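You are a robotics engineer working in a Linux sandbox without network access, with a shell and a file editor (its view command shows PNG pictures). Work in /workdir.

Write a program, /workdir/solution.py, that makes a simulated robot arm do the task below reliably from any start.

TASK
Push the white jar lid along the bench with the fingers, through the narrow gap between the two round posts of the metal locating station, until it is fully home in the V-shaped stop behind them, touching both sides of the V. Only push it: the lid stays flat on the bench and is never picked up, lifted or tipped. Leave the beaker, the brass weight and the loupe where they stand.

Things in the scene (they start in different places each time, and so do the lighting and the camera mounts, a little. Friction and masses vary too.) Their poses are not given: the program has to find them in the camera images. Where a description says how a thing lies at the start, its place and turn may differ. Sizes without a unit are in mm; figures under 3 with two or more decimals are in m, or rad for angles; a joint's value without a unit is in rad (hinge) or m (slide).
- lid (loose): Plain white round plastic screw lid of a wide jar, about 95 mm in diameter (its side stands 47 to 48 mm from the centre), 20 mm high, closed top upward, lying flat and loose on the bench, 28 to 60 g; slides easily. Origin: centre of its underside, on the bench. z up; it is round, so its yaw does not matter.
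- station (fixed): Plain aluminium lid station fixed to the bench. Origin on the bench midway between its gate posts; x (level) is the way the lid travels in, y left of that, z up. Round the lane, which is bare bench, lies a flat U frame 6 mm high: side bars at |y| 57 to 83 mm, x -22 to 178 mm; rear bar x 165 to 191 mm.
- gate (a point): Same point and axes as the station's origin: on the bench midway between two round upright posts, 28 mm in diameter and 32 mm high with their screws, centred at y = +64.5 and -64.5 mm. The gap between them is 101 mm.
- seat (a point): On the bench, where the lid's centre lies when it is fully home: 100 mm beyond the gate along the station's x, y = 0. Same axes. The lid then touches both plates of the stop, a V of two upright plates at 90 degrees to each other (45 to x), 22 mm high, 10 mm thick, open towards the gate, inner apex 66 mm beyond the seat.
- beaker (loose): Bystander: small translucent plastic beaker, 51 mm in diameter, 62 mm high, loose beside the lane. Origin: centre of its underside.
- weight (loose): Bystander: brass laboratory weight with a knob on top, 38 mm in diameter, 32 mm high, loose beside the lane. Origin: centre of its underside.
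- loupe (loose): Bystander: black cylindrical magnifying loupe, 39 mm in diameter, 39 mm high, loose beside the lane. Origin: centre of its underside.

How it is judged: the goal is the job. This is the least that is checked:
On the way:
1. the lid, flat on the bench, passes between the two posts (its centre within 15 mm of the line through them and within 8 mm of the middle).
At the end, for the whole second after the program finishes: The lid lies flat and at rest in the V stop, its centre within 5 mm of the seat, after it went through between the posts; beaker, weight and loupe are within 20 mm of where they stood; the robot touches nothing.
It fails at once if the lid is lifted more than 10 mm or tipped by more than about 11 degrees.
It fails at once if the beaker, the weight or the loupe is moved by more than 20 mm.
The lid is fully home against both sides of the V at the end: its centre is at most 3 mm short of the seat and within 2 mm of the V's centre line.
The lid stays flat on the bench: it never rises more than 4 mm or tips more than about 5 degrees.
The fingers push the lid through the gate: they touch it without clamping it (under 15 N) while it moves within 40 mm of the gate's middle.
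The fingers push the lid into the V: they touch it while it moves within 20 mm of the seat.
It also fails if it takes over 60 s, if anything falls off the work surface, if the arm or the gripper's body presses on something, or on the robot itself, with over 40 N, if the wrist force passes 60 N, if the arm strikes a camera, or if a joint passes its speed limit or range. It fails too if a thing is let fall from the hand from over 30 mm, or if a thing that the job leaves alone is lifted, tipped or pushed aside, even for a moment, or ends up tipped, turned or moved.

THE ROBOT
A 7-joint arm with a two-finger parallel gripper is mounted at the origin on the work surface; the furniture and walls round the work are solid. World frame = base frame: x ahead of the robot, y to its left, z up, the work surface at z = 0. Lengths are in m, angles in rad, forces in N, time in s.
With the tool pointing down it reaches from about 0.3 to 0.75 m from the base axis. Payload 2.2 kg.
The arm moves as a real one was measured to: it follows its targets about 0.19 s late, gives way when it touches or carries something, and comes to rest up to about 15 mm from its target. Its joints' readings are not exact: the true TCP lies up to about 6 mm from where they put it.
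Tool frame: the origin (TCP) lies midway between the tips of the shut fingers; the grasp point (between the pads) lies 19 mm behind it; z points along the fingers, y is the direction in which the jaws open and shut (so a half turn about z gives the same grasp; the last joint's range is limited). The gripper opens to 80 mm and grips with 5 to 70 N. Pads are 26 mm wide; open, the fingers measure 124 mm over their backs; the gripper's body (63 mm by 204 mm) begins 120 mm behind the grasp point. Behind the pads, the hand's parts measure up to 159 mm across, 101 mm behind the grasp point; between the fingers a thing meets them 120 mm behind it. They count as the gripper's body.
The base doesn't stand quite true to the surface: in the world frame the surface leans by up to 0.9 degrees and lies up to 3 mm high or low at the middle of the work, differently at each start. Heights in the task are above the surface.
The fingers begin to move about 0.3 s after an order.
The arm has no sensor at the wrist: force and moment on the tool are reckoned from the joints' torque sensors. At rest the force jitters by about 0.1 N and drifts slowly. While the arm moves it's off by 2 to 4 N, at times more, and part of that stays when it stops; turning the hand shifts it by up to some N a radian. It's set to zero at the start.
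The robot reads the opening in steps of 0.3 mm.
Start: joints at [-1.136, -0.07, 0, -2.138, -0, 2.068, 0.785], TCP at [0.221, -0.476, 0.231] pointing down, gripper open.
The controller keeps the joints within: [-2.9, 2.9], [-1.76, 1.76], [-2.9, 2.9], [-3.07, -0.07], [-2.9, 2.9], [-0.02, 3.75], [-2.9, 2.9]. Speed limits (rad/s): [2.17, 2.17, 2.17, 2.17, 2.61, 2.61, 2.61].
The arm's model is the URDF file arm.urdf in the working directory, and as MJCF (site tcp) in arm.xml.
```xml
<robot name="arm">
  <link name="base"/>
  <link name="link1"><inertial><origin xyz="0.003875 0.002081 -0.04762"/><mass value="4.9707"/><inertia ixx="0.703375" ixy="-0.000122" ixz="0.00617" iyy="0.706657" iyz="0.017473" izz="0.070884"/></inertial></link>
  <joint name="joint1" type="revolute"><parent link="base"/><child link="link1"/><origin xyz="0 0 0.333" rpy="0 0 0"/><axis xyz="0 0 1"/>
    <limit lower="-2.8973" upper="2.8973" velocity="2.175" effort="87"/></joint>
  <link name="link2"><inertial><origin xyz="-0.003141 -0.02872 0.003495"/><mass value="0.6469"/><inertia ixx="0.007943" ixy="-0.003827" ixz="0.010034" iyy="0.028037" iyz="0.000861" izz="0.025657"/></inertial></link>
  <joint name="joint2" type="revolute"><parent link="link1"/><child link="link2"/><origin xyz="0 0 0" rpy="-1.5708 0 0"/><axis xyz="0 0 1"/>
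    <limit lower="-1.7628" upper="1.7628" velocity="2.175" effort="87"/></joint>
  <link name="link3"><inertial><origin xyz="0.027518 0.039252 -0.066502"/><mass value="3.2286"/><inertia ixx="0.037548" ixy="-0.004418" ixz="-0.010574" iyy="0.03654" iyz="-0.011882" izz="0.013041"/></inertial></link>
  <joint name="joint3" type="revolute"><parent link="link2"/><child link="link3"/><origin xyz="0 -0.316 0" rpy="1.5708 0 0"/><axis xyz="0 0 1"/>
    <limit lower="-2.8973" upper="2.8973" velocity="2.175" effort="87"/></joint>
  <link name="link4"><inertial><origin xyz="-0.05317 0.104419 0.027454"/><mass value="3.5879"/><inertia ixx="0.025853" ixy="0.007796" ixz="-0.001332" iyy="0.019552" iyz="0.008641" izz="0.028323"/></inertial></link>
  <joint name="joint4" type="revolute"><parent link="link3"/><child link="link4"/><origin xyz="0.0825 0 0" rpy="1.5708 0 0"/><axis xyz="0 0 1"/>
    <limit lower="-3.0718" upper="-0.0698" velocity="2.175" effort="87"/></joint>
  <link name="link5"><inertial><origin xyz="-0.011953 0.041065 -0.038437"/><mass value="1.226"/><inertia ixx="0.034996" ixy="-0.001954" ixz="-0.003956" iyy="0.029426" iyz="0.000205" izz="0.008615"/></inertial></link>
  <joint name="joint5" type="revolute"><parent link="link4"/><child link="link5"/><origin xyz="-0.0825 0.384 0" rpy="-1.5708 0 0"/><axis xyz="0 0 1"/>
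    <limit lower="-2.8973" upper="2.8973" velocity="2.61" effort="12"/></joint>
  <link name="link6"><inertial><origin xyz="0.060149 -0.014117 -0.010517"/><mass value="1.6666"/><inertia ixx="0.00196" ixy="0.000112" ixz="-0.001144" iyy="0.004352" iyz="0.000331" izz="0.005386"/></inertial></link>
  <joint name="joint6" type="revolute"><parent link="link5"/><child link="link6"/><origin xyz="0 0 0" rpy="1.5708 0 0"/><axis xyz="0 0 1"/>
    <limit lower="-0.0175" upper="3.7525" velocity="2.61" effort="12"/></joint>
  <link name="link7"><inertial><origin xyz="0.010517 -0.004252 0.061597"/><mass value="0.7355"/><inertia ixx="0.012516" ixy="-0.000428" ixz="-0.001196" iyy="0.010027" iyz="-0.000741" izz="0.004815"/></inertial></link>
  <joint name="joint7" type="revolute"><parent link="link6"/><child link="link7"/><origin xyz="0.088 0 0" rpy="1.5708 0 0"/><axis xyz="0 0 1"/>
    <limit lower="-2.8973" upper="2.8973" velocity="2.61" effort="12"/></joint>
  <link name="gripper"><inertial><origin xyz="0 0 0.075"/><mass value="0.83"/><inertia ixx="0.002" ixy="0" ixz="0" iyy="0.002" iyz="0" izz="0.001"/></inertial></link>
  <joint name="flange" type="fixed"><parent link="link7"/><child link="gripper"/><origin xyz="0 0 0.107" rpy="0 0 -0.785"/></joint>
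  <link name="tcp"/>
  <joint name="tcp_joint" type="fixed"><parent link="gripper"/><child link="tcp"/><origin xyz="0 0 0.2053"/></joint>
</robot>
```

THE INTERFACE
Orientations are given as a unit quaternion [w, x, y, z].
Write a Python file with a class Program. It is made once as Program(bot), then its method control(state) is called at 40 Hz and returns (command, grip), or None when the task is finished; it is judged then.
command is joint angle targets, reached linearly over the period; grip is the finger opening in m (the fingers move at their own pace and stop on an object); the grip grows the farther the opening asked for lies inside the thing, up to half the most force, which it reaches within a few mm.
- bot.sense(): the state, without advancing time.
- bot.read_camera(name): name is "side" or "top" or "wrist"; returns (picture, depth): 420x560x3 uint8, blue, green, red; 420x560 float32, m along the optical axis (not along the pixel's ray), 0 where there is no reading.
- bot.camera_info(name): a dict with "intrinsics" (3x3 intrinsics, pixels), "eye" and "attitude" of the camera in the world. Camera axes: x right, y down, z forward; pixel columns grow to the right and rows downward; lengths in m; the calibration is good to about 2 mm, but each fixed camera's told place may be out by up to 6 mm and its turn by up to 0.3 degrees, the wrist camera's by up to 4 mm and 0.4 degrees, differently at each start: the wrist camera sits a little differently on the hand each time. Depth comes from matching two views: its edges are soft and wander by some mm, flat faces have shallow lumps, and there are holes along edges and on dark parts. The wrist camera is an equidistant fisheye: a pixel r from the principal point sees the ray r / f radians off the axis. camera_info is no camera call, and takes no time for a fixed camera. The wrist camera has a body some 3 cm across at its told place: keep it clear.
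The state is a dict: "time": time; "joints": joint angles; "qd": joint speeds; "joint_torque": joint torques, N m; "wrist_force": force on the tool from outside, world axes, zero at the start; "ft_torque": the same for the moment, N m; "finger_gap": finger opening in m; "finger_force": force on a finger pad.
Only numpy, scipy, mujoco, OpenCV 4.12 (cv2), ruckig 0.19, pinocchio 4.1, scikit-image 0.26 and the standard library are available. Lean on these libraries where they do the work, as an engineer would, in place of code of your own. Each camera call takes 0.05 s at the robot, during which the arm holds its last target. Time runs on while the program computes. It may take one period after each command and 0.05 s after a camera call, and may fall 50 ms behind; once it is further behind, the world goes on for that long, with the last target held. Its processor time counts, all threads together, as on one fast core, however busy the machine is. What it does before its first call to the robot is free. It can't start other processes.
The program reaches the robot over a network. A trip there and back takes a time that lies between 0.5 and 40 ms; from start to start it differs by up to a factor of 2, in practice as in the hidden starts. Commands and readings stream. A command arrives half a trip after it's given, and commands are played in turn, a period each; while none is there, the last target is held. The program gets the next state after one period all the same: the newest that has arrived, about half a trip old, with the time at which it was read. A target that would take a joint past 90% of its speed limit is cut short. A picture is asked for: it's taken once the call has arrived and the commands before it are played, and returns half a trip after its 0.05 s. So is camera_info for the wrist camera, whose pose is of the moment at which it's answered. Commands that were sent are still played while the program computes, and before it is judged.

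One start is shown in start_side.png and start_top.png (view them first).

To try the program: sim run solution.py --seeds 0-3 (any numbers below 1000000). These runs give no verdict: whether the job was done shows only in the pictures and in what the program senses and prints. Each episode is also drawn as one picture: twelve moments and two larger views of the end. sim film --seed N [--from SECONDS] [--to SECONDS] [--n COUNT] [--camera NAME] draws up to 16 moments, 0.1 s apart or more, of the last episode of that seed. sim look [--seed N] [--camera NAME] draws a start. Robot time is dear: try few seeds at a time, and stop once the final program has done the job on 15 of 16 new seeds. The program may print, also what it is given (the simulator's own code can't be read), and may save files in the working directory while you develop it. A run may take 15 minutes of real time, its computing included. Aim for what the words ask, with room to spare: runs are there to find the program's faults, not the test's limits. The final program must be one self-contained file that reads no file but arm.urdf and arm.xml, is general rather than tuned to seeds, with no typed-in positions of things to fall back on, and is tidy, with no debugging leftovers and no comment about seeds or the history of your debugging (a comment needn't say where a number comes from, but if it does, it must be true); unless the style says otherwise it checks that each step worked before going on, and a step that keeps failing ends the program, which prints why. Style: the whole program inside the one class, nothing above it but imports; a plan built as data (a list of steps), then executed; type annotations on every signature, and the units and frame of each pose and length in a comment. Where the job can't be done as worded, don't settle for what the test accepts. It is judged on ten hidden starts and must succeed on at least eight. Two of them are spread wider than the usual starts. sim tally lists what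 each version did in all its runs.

View /workdir/start_side.png

View /workdir/start_top.png

```bash
cd /workdir; ls -la; cat arm.xml; sim --help; nproc; python --version
```

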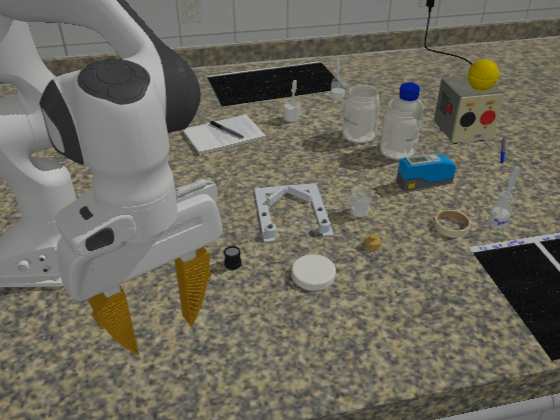

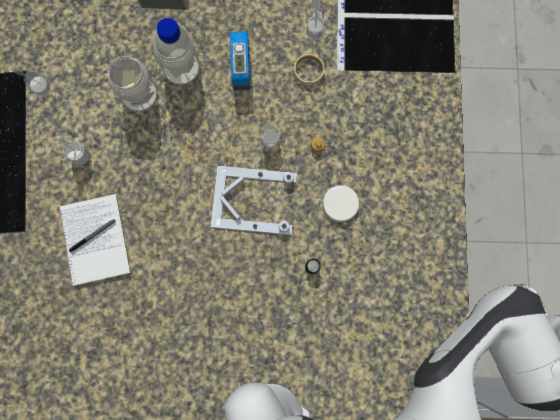

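```text
total 800
drwxr-xr-x  3 agent agent   4096 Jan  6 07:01 .
drwxr-xr-x 23 root  root    4096 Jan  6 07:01 ..
-rw-r--r--  1 agent agent   3568 Jan  1  1970 arm.urdf
-rw-r--r--  1 agent agent   2538 Jan  1  1970 arm.xml
drwxr-xr-x  2 agent agent   4096 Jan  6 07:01 pics
-rw-r--r--  1 agent agent 389342 Jan  1  1970 start_side.png
-rw-r--r--  1 agent agent 403495 Jan  1  1970 start_top.png
<mujoco model="arm">
  <compiler angle="radian" eulerseq="XYZ"/>
  <worldbody>
    <body name="link1" pos="0 0 0.333" euler="0 0 0">
      <joint name="joint1" axis="0 0 1" range="-2.8973 2.8973" armature="0.254"/>
      <inertial pos="0.003875 0.002081 -0.04762" mass="4.9707" fullinertia="0.703375 0.706657 0.070884 -0.000122 0.00617 0.017473"/>
      <body name="link2" pos="0 0 0" euler="-1.5708 0 0">
        <joint name="joint2" axis="0 0 1" range="-1.7628 1.7628" armature="0.169"/>
        <inertial pos="-0.003141 -0.02872 0.003495" mass="0.6469" fullinertia="0.007943 0.028037 0.025657 -0.003827 0.010034 0.000861"/>
        <body name="link3" pos="0 -0.316 0" euler="1.5708 0 0">
          <joint name="joint3" axis="0 0 1" range="-2.8973 2.8973" armature="0.118"/>
          <inertial pos="0.027518 0.039252 -0.066502" mass="3.2286" fullinertia="0.037548 0.03654 0.013041 -0.004418 -0.010574 -0.011882"/>
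          <body name="link4" pos="0.0825 0 0" euler="1.5708 0 0">
            <joint name="joint4" axis="0 0 1" range="-3.0718 -0.0698" armature="0.106"/>
            <inertial pos="-0.05317 0.104419 0.027454" mass="3.5879" fullinertia="0.025853 0.019552 0.028323 0.007796 -0.001332 0.008641"/>
            <body name="link5" pos="-0.0825 0.384 0" euler="-1.5708 0 0">
              <joint name="joint5" axis="0 0 1" range="-2.8973 2.8973" armature="0.0643"/>
              <inertial pos="-0.011953 0.041065 -0.038437" mass="1.226" fullinertia="0.034996 0.029426 0.008615 -0.001954 -0.003956 0.000205"/>
              <body name="link6" pos="0 0 0" euler="1.5708 0 0">
                <joint name="joint6" axis="0 0 1" range="-0.0175 3.7525" armature="0.0464"/>
                <inertial pos="0.060149 -0.014117 -0.010517" mass="1.6666" fullinertia="0.00196 0.004352 0.005386 0.000112 -0.001144 0.000331"/>
                <body name="link7" pos="0.088 0 0" euler="1.5708 0 0">
                  <joint name="joint7" axis="0 0 1" range="-2.8973 2.8973" armature="0.0324"/>
                  <inertial pos="0.010517 -0.004252 0.061597" mass="0.7355" fullinertia="0.012516 0.010027 0.004815 -0.000428 -0.001196 -0.000741"/>
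                  <body name="gripper" pos="0 0 0.107" euler="0 0 -0.785">
                    <inertial pos="0 0 0.075" mass="0.83" diaginertia="0.002 0.002 0.001"/>
                    <site name="tcp" pos="0 0 0.2053"/>
                  </body>
                </body>
              </body>
            </body>
          </body>
        </body>
      </body>
    </body>
  </worldbody>
</mujoco>usage: sim [-h] {run,look,film,tally} ...

positional arguments:
  {run,look,film,tally}

options:
  -h, --help            show this help message and exit
4
Python 3.13.15
```

```bash
cd /workdir; sim run --help; sim look --help; sim film --help; for s in 1 2 3 4 5 6; do sim look --seed $s --camera top; done; ls pics
```

```text
usage: sim run [-h] [--seeds SEEDS] [--film] program

positional arguments:
  program

options:
  -h, --help     show this help message and exit
  --seeds SEEDS
  --film
usage: sim look [-h] [--seed SEED] [--camera CAMERA]

options:
  -h, --help       show this help message and exit
  --seed SEED
  --camera CAMERA
usage: sim film [-h] [--seed SEED] [--from START] [--to STOP] [--n N]
                [--camera CAMERA]

options:
  -h, --help       show this help message and exit
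  --seed SEED
  --from START
  --to STOP
  --n N
  --camera CAMERA
picture: /workdir/pics/look_1.png
picture: /workdir/pics/look_2.png
picture: /workdir/pics/look_3.png
picture: /workdir/pics/look_4.png
picture: /workdir/pics/look_5.png
picture: /workdir/pics/look_6.png
look_1.png
look_2.png
look_3.png
look_4.png
look_5.png
look_6.png
```

```bash
cd /workdir; python -c "
import cv2,numpy as np
im=[cv2.imread(f'pics/look_{i}.png') for i in range(1,7)]
print(im[0].shape)
cv2.imwrite('pics/m.png',np.vstack([np.hstack(im[:3]),np.hstack(im[3:])]))"
mkdir -p data
cat > cap.py <<'E'
import numpy as np, pickle, time
class Program:
    def __init__(s,bot):
        s.bot=bot
    def control(s,st):
        d={'st':st}
        for n in ('top','side','wrist'):
            d[n]=[s.bot.read_camera(n) for _ in range(3)]
            d[n+'_i']=s.bot.camera_info(n)
            print(n,d[n+'_i'])
        print(st, s.bot.sense())
        import os
        k=len(os.listdir('/workdir/data'))
        pickle.dump(d,open(f'/workdir/data/cap_{time.time_ns()}.pkl','wb'))
        return None
E
sim run cap.py --seeds 0-1; ls data
```

View /workdir/pics/m.png

```text
(420, 560, 3)
seed 0: ran (1.8 s)
  peaks (forces smoothed over 0.04 s; joint_speed as a share of its limit): {'wrist_N': 0.04, 'joint_speed': 0.0}
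  printed:
    top {'intrinsics': array([[520.46954021,   0.        , 271.47195728],
           [  0.        , 520.46954021, 211.53252364],
           [  0.        ,   0.        ,   1.        ]]), 'eye': array([0.31438186, 0.02100423, 1.35921681]), 'attitude': array([-0.05900311,  0.7055671 , -0.70407452,  0.05452311])}
    side {'intrinsics': array([[554.37057383,   0.        , 284.89504685],
           [  0.        , 554.37057383, 208.57241798],
           [  0.        ,   0.        ,   1.        ]]), 'eye': array([ 0.25685933, -1.00304425,  0.83563326]), 'attitude': array([-0.43986556,  0.88842428, -0.12207787,  0.04814123])}
    wrist {'intrinsics': array([[325.1922621 ,   0.        , 283.19493162],
           [  0.        , 325.1922621 , 215.03230962],
           [  0.        ,   0.        ,   1.        ]]), 'eye': array([ 0.27053918, -0.52805289,  0.41545938]), 'attitude': array([-0.0260208 , -0.21388946,  0.9693555 ,  0.11800055])}
    {'time': 0.0, 'joints': array([-1.13600646e+00, -7.13949714e-02,  1.22272571e-05, -2.14283562e+00,
           -1.68171680e-07,  2.06806939e+00,  7.85012042e-01]), 'qd': array([-0.00111795, -0.00047672, -0.00113158,  0.00026845,  0.00082416,
            0.00155722, -0.00023843]), 'joint_torque': array([ -0.11208851, -27.67908597,  -0.14867796,  23.22972664,
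             0.55485708,   2.54935842,   0.05773265]), 'wrist_force': array([0., 0., 0.]), 'ft_torque': array([-0.00239961, -0.00155216, -0.00360939]), 'finger_force': 0.0, 'finger_gap': 0.080367} {'time': 0.5, 'joints': array([-1.13601048e+00, -7.13841313e-02,  1.91400426e-06, -2.14285203e+00,
           -2.25461707e-06,  2.06809053e+00,  7.84996192e-01]), 'qd': array([ 0.000202  , -0.00056037, -0.00039489,  0.00041575, -0.00066896,
           -0.00040945, -0.00075957]), 'joint_torque': array([ 2.71661638e-02, -2.76512994e+01, -3.98479303e-02,  2.31705454e+01,
            6.08303578e-01,  2.47792275e+00,  1.63990993e-02]), 'wrist_force': array([-0.06217197, -0.28904012, -0.04332641]), 'ft_torque': array([-0.04013516,  0.02239555, -0.01570679]), 'finger_force': 0.0, 'finger_gap': 0.080367}
seed 1: ran (1.82 s)
  peaks (forces smoothed over 0.04 s; joint_speed as a share of its limit): {'wrist_N': 0.09, 'joint_speed': 0.0}
  printed:
    top {'intrinsics': array([[520.46954021,   0.        , 271.47195728],
           [  0.        , 520.46954021, 211.53252364],
           [  0.        ,   0.        ,   1.        ]]), 'eye': array([0.33061014, 0.02277244, 1.35419496]), 'attitude': array([ 0.04179568, -0.69907771,  0.71233004, -0.04614526])}
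    side {'intrinsics': array([[554.37057383,   0.        , 284.89504685],
           [  0.        , 554.37057383, 208.57241798],
           [  0.        ,   0.        ,   1.        ]]), 'eye': array([ 0.28499269, -0.9903283 ,  0.86820603]), 'attitude': array([-0.42054748,  0.89906969, -0.11427933,  0.04187783])}
    wrist {'intrinsics': array([[325.1922621 ,   0.        , 283.19493162],
           [  0.        , 325.1922621 , 215.03230962],
           [  0.        ,   0.        ,   1.        ]]), 'eye': array([ 0.27053554, -0.52805292,  0.41545756]), 'attitude': array([-0.02602073, -0.21388955,  0.96935553,  0.11800019])}
    {'time': 0.0, 'joints': array([-1.13599870e+00, -7.13921380e-02,  1.38812134e-06, -2.14284665e+00,
            2.18669640e-06,  2.06808990e+00,  7.84996761e-01]), 'qd': array([-0.00083165, -0.00031344,  0.00129597,  0.00058513,  0.00048811,
            0.00061154,  0.00080257]), 'joint_torque': array([  0.3085122 , -27.73650243,   0.30500259,  23.2364408 ,
             0.58644182,   2.55158067,   0.05632237]), 'wrist_force': array([0., 0., 0.]), 'ft_torque': array([ 0.00356178, -0.0081492 ,  0.00241102]), 'finger_force': 0.0, 'finger_gap': 0.080367} {'time': 0.5167, 'joints': array([-1.13599765e+00, -7.13973761e-02,  1.33110238e-05, -2.14283778e+00,
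            4.34189978e-06,  2.06808618e+00,  7.84988136e-01]), 'qd': array([-9.44908719e-04,  7.59813322e-04,  7.97017471e-04,  4.78410402e-05,
           -8.64849004e-05,  7.01544098e-04,  8.62429605e-04]), 'joint_torque': array([  0.38634828, -27.78988565,   0.31438395,  23.28144356,
             0.5926106 ,   2.57036985,   0.05888561]), 'wrist_force': array([-0.30114294,  0.13518648, -0.11728286]), 'ft_torque': array([-0.00046509,  0.00646759, -0.01193058]), 'finger_force': 0.0, 'finger_gap': 0.080367}
2 run
cap_1799218952578772248.pkl
cap_1799218953090900114.pkl
```

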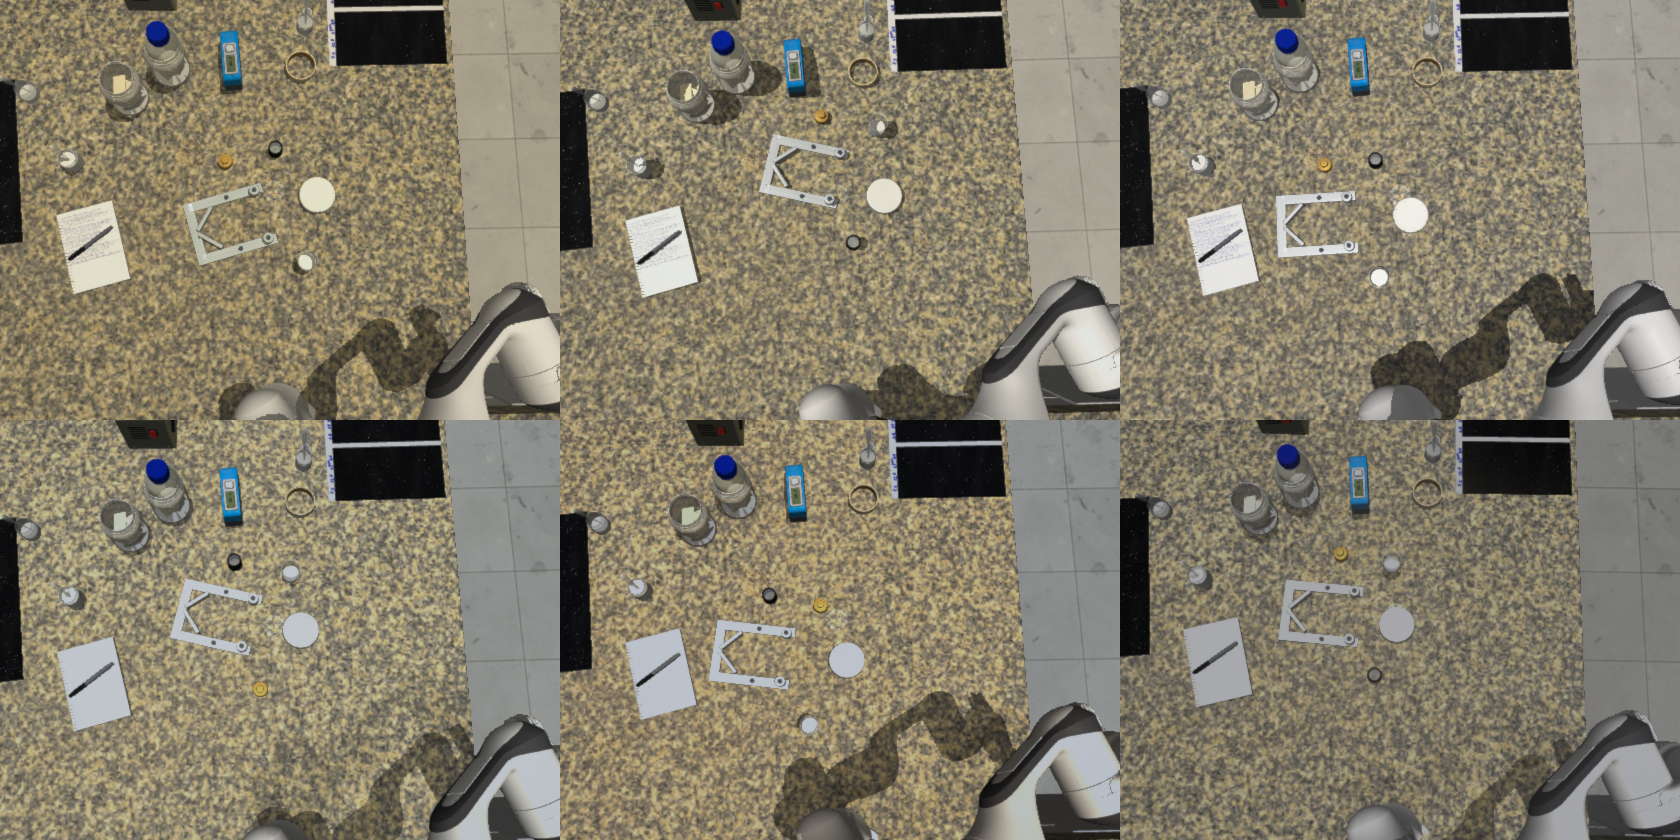

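```bash
cd /workdir; cat > lib.py <<'E'
import numpy as np, cv2, pickle, glob
from scipy.spatial.transform import Rotation as Ro
def R(q): return Ro.from_quat(q,scalar_first=True).as_matrix()
def rays(K,fish):
    v,u=np.mgrid[:420,:560]
    x=(u-K[0,2])/K[0,0]; y=(v-K[1,2])/K[1,1]
    if fish:
        r=np.hypot(x,y)+1e-9; s=np.tan(r)/r; x=x*s;y=y*s
    return np.dstack([x,y,np.ones_like(x)])
def cloud(d,i,fish=False):
    return (rays(i['intrinsics'],fish)*d[...,None])@R(i['attitude']).T+i['eye']
def col(z,lo,hi,bad):
    c=cv2.applyColorMap(np.uint8(np.clip((z-lo)/(hi-lo),0,1)*255),cv2.COLORMAP_TURBO); c[bad]=0; return c
E
python -c "
from lib import *
d=pickle.load(open(sorted(glob.glob('data/cap*'))[0],'rb'))
rows=[]
for n in ('top','side','wrist'):
    im,dp=d[n][0]
    P=cloud(dp,d[n+'_i'],n=='wrist')
    dm=np.mean([x[1] for x in d[n]],0); bad=np.min([x[1] for x in d[n]],0)==0
    P2=cloud(dm,d[n+'_i'],n=='wrist')
    print(n,np.median(np.abs(d[n][0][1]-d[n][1][1])[~bad]), np.std(d[n][0][0].astype(float)-d[n][1][0]))
    rows.append(np.hstack([im,col(P[...,2],-.02,.06,dp==0),col(P2[...,2],-.02,.06,bad)]))
cv2.imwrite('pics/m.png',np.vstack(rows))
"
```

View /workdir/pics/m.png

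```text
top 0.0033359528 0.9355735903597774
side 0.0029881 1.7217548605883395
wrist 0.0010516346 0.7404924547601998
```

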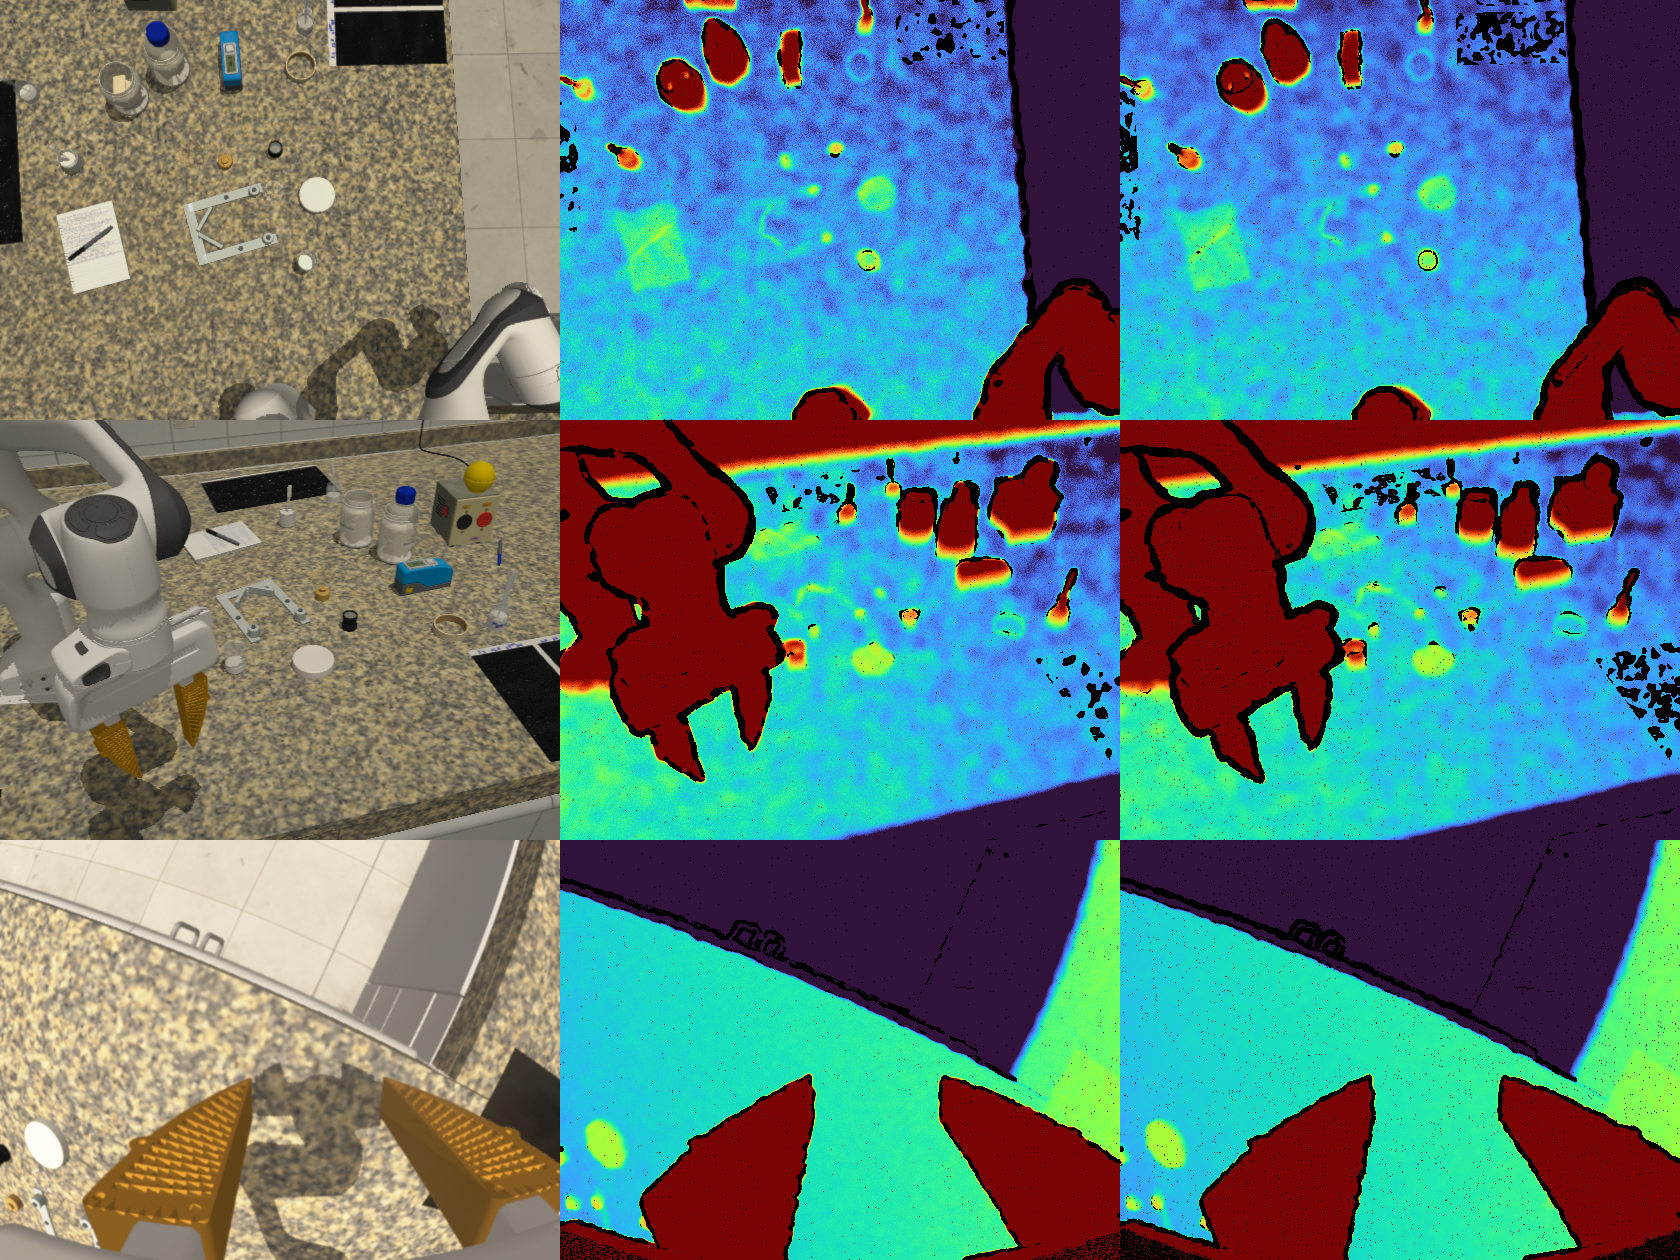

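```bash
cd /workdir; cat > t1.py <<'E'
from lib import *
import time
from scipy.optimize import least_squares
def plane(P):
    w=np.abs(P[:,2])<0.03
    A=np.c_[P[:,:2],np.ones(len(P))]
    for tol in (0.012,0.008,0.006,0.005):
        c=np.linalg.lstsq(A[w],P[w,2],rcond=None)[0]; w=np.abs(A@c-P[:,2])<tol
    return c
for f in sorted(glob.glob('data/cap*')):
    d=pickle.load(open(f,'rb'))
    for n in ('top','side','wrist'):
        im,dp=d[n][0]; i=d[n+'_i']
        P=cloud(dp,i,n=='wrist'); Q=P[dp>0]; Q=Q[(np.hypot(Q[:,0],Q[:,1])<.8)&(Q[:,0]>.2)]
        c=plane(Q[::7]); print(n,c,c@[.5,0,1])
    im,dp=d['top'][0]; i=d['top_i']; P=cloud(dp,i)
    for nm,px in dict(jar=(122,85),bottle=(157,33),blue=(230,60),flask=(68,158),lid=(317,194)).items(): print(nm,P[px[1],px[0]])
    im,dp=d['wrist'][0]
    cv2.imwrite('pics/w%s.png'%f[-8:-4],cv2.resize(im,None,fx=2,fy=2))
import mujoco
m=mujoco.MjModel.from_xml_path('arm.xml');D=mujoco.MjData(m)
for f in sorted(glob.glob('data/cap*')):
    d=pickle.load(open(f,'rb'));D.qpos[:]=d['st']['joints'];mujoco.mj_kinematics(m,D)
    Rt=D.site_xmat[0].reshape(3,3);p=D.site_xpos[0];i=d['wrist_i']
    print(p,Rt.T@(i['eye']-p),Rt.T@R(i['attitude']))
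    dp=np.median([x[1] for x in d['wrist']],0)
    P=(cloud(dp,i,True)-p)@Rt
    Q=P[(dp>0)&(dp<.25)]
    for z in np.arange(0.005,-.09,-.005):
        for sg in (1,-1):
            q=Q[(abs(Q[:,2]-z)<.001)&(Q[:,1]*sg>0.02)&(abs(Q[:,0])<.03)]
            if len(q)>3: print('%.0f'%(z*1e3),sg,len(q),np.round(np.percentile(q[:,0],[2,50,90])*1e3,1),np.round(np.percentile(q[:,1],[2,50,98])*1e3,1),end=' | ')
        print()
E
python t1.py
```

```text
top [-0.01435223  0.00270052  0.00283534] -0.004340772673564062
side [-0.0147295  -0.00075303  0.00934723] 0.001982476067666184
wrist [-0.01186224 -0.00890353  0.00703105] 0.0010999288424747688
jar [0.82017195 0.38640714 0.08189069]
bottle [0.90275554 0.27468367 0.19329087]
blue [0.88873786 0.11304148 0.06604604]
flask [0.64362383 0.53427457 0.03894187]
lid [ 0.54276068 -0.10709382  0.0094653 ]
top [-0.00020756  0.00970613  0.00056214] 0.00045835286719577095
side [-0.00309772  0.01246361  0.00266461] 0.0011157450333704223
wrist [0.00407659 0.00150574 0.00736046] 0.009398751535969273
jar [0.85680691 0.42050466 0.0734105 ]
bottle [1.04093165 0.35210063 0.00131358]
blue [0.95685915 0.14545891 0.00876712]
flask [0.31438186 0.02100423 1.35921681]
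lid [ 0.58240893 -0.09109973 -0.00129902]
[ 0.22037749 -0.47448823  0.22953892] [ 0.06908285 -0.02292964 -0.18615193] [[-4.62566603e-04 -9.71599324e-01 -2.36631655e-01]
 [ 9.99999893e-01 -4.43813946e-04 -1.32514914e-04]
 [ 2.37309720e-05 -2.36631691e-01  9.71599425e-01]]
5 1 7 [-16.6   2.5   6.2] [ 40.7  44.6 105. ] | 
0 1 5 [-11.1   3.7   7.2] [39.7 40.5 48.1] | 0 -1 9 [-4.4  4.4  7.7] [-58.3 -47.3 -43.1] | 
-5 1 22 [-12.5   0.3   7.8] [38.1 39.1 55. ] | -5 -1 16 [-11.7   7.8   9.2] [-64.2 -44.9 -42.2] | 
-10 1 53 [-20.3   2.8   9.1] [37.6 38.4 59.6] | -10 -1 27 [-15.1   8.2   9.4] [-64.5 -45.  -41.9] | 
-15 1 52 [-21.3   4.9   9.6] [37.7 38.4 61.4] | -15 -1 20 [-24.3   9.   10.2] [-52.2 -44.3 -41.5] | 
-20 1 76 [-14.2   5.    9.7] [37.7 38.4 73. ] | -20 -1 46 [-12.4   8.7  10.4] [-55.8 -47.1 -42. ] | 
-25 1 88 [-11.2   7.2   9.6] [37.5 38.9 63.9] | -25 -1 41 [-6.7  9.1 10.2] [-59.2 -45.3 -41.7] | 
-30 1 79 [-11.5   6.1  10. ] [37.3 38.5 65.1] | -30 -1 67 [-18.7   7.6  10.1] [-71.4 -44.6 -41.9] | 
-35 1 125 [-14.9   6.8   9.8] [37.3 45.6 68.7] | -35 -1 83 [-12.6   8.6  10.2] [-65.1 -52.2 -41.9] | 
-40 1 138 [-13.    7.4  10.5] [37.3 42.6 66.7] | -40 -1 83 [-15.    8.6  10.3] [-68.  -49.  -41.7] | 
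-45 1 126 [-12.7   6.5  10. ] [37.6 38.3 63.7] | -45 -1 80 [-17.1   9.   10.3] [-65.7 -50.3 -41.6] | 
-50 1 128 [-14.7   7.5  10.1] [37.5 38.8 67.7] | -50 -1 114 [-13.1   9.2  10.3] [-69.1 -52.3 -41.6] | 
-55 1 162 [-12.    8.2  10.1] [37.4 40.2 69.6] | -55 -1 118 [-10.7   9.3  10.4] [-74.6 -52.8 -41.4] | 
-60 1 150 [-13.1   8.1  10.2] [37.4 38.8 68. ] | -60 -1 158 [-13.4   9.7  10.5] [-71.5 -51.  -41.4] | 
-65 1 180 [-13.5   8.6  10.4] [37.4 38.6 65.3] | -65 -1 166 [-10.3   9.6  10.5] [-73.9 -52.9 -41.4] | 
-70 1 227 [-14.5   8.8  10.7] [37.2 41.1 73. ] | -70 -1 211 [-15.4   9.7  10.6] [-76.2 -55.8 -41.6] | 
-75 1 262 [-14.3   8.6  10.4] [37.4 41.5 70. ] | -75 -1 244 [-14.7   9.8  10.6] [-77.5 -55.4 -41.7] | 
-80 1 253 [-12.1   9.1  10.6] [37.5 41.2 73.8] | -80 -1 258 [-11.1   9.8  10.5] [-76.9 -54.9 -41.7] | 
-85 1 320 [-14.3   9.4  10.8] [37.4 42.8 75.7] | -85 -1 284 [-11.5   9.9  10.5] [-81.  -57.6 -41.8] | 
[ 0.22037776 -0.47448651  0.22954372] [ 0.06908432 -0.02293223 -0.18614947] [[-4.51618750e-04 -9.71600730e-01 -2.36625902e-01]
 [ 9.99999898e-01 -4.32500591e-04 -1.32702353e-04]
 [ 2.65928609e-05 -2.36625938e-01  9.71600826e-01]]
5 1 4 [-22.8 -16.2  -3.6] [45.2 46.8 61.9] | 5 -1 6 [-12.3   5.3   6.9] [-50.8 -43.5 -39.8] | 
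0 1 17 [-13.9  -4.    3.1] [42.9 43.7 99.1] | 0 -1 6 [-24.8  -1.2   7.7] [-42.8 -39.4 -38.9] | 
-5 1 17 [-19.7   1.8   7.9] [41.9 42.4 53. ] | -5 -1 9 [-6.5  3.9  9.4] [-51.1 -39.5 -38.6] | 
-10 1 38 [-19.6  -1.3   9.4] [40.6 41.4 60.6] | -10 -1 23 [-14.6   7.8  10.5] [-47.9 -39.2 -38.1] | 
-15 1 57 [-16.1   4.3   9.9] [40.4 41.3 64.5] | -15 -1 28 [-25.6   9.3  10.3] [-69.4 -41.6 -38.6] | 
-20 1 79 [-13.5   4.7   9.1] [40.7 41.7 60.5] | -20 -1 50 [-18.5   8.6   9.8] [-55.7 -44.3 -38. ] | 
-25 1 80 [-13.5   5.    9.4] [41.2 41.9 80.8] | -25 -1 48 [-15.2   8.6  10. ] [-58.6 -41.9 -37.9] | 
-30 1 84 [-15.1   5.5   9.3] [41.  41.7 67.6] | -30 -1 61 [-18.8   8.    9.6] [-67.8 -44.2 -37.6] | 
-35 1 117 [-18.1   6.    9.6] [40.9 41.7 67.8] | -35 -1 71 [-14.6   8.8  10.1] [-56.8 -43.2 -37.8] | 
-40 1 101 [-21.6   4.   10.1] [40.8 41.7 80.5] | -40 -1 84 [-12.8   8.5  10.6] [-66.8 -46.1 -38. ] | 
-45 1 124 [-15.5   6.8  10. ] [40.8 41.6 64.8] | -45 -1 86 [-16.    9.   10.4] [-62.6 -44.1 -38. ] | 
-50 1 150 [-18.    6.9   9.8] [40.7 41.8 62.8] | -50 -1 114 [-10.7   9.3  10.3] [-70.7 -48.7 -38.1] | 
-55 1 155 [-15.7   6.1  10. ] [40.8 41.6 74.7] | -55 -1 113 [-13.7   9.4  10.3] [-64.5 -49.2 -38.1] | 
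-60 1 179 [-16.8   7.3  10. ] [41.1 42.1 73.9] | -60 -1 133 [-3.2  9.5 10.2] [-67.4 -50.8 -38. ] | 
-65 1 175 [-14.3   8.3  10.4] [41.1 42.8 83.4] | -65 -1 171 [-12.4   9.5  10.4] [-69.3 -48.8 -37.8] | 
-70 1 229 [-16.    8.7  10.6] [40.9 46.2 73.1] | -70 -1 172 [-5.7  9.9 10.5] [-72.  -50.5 -37.7] | 
-75 1 231 [-13.3   9.2  10.9] [40.8 44.6 75.1] | -75 -1 229 [-18.1   9.9  10.8] [-73.5 -51.9 -37.6] | 
-80 1 267 [-15.2   8.8  10.5] [40.6 43.7 80. ] | -80 -1 251 [-9.9  9.8 10.5] [-74.4 -51.9 -37.6] | 
-85 1 313 [-16.4   8.6  10.6] [40.8 48.  77.5] | -85 -1 326 [-13.8   9.9  10.7] [-78.4 -56.5 -37.6] |
```

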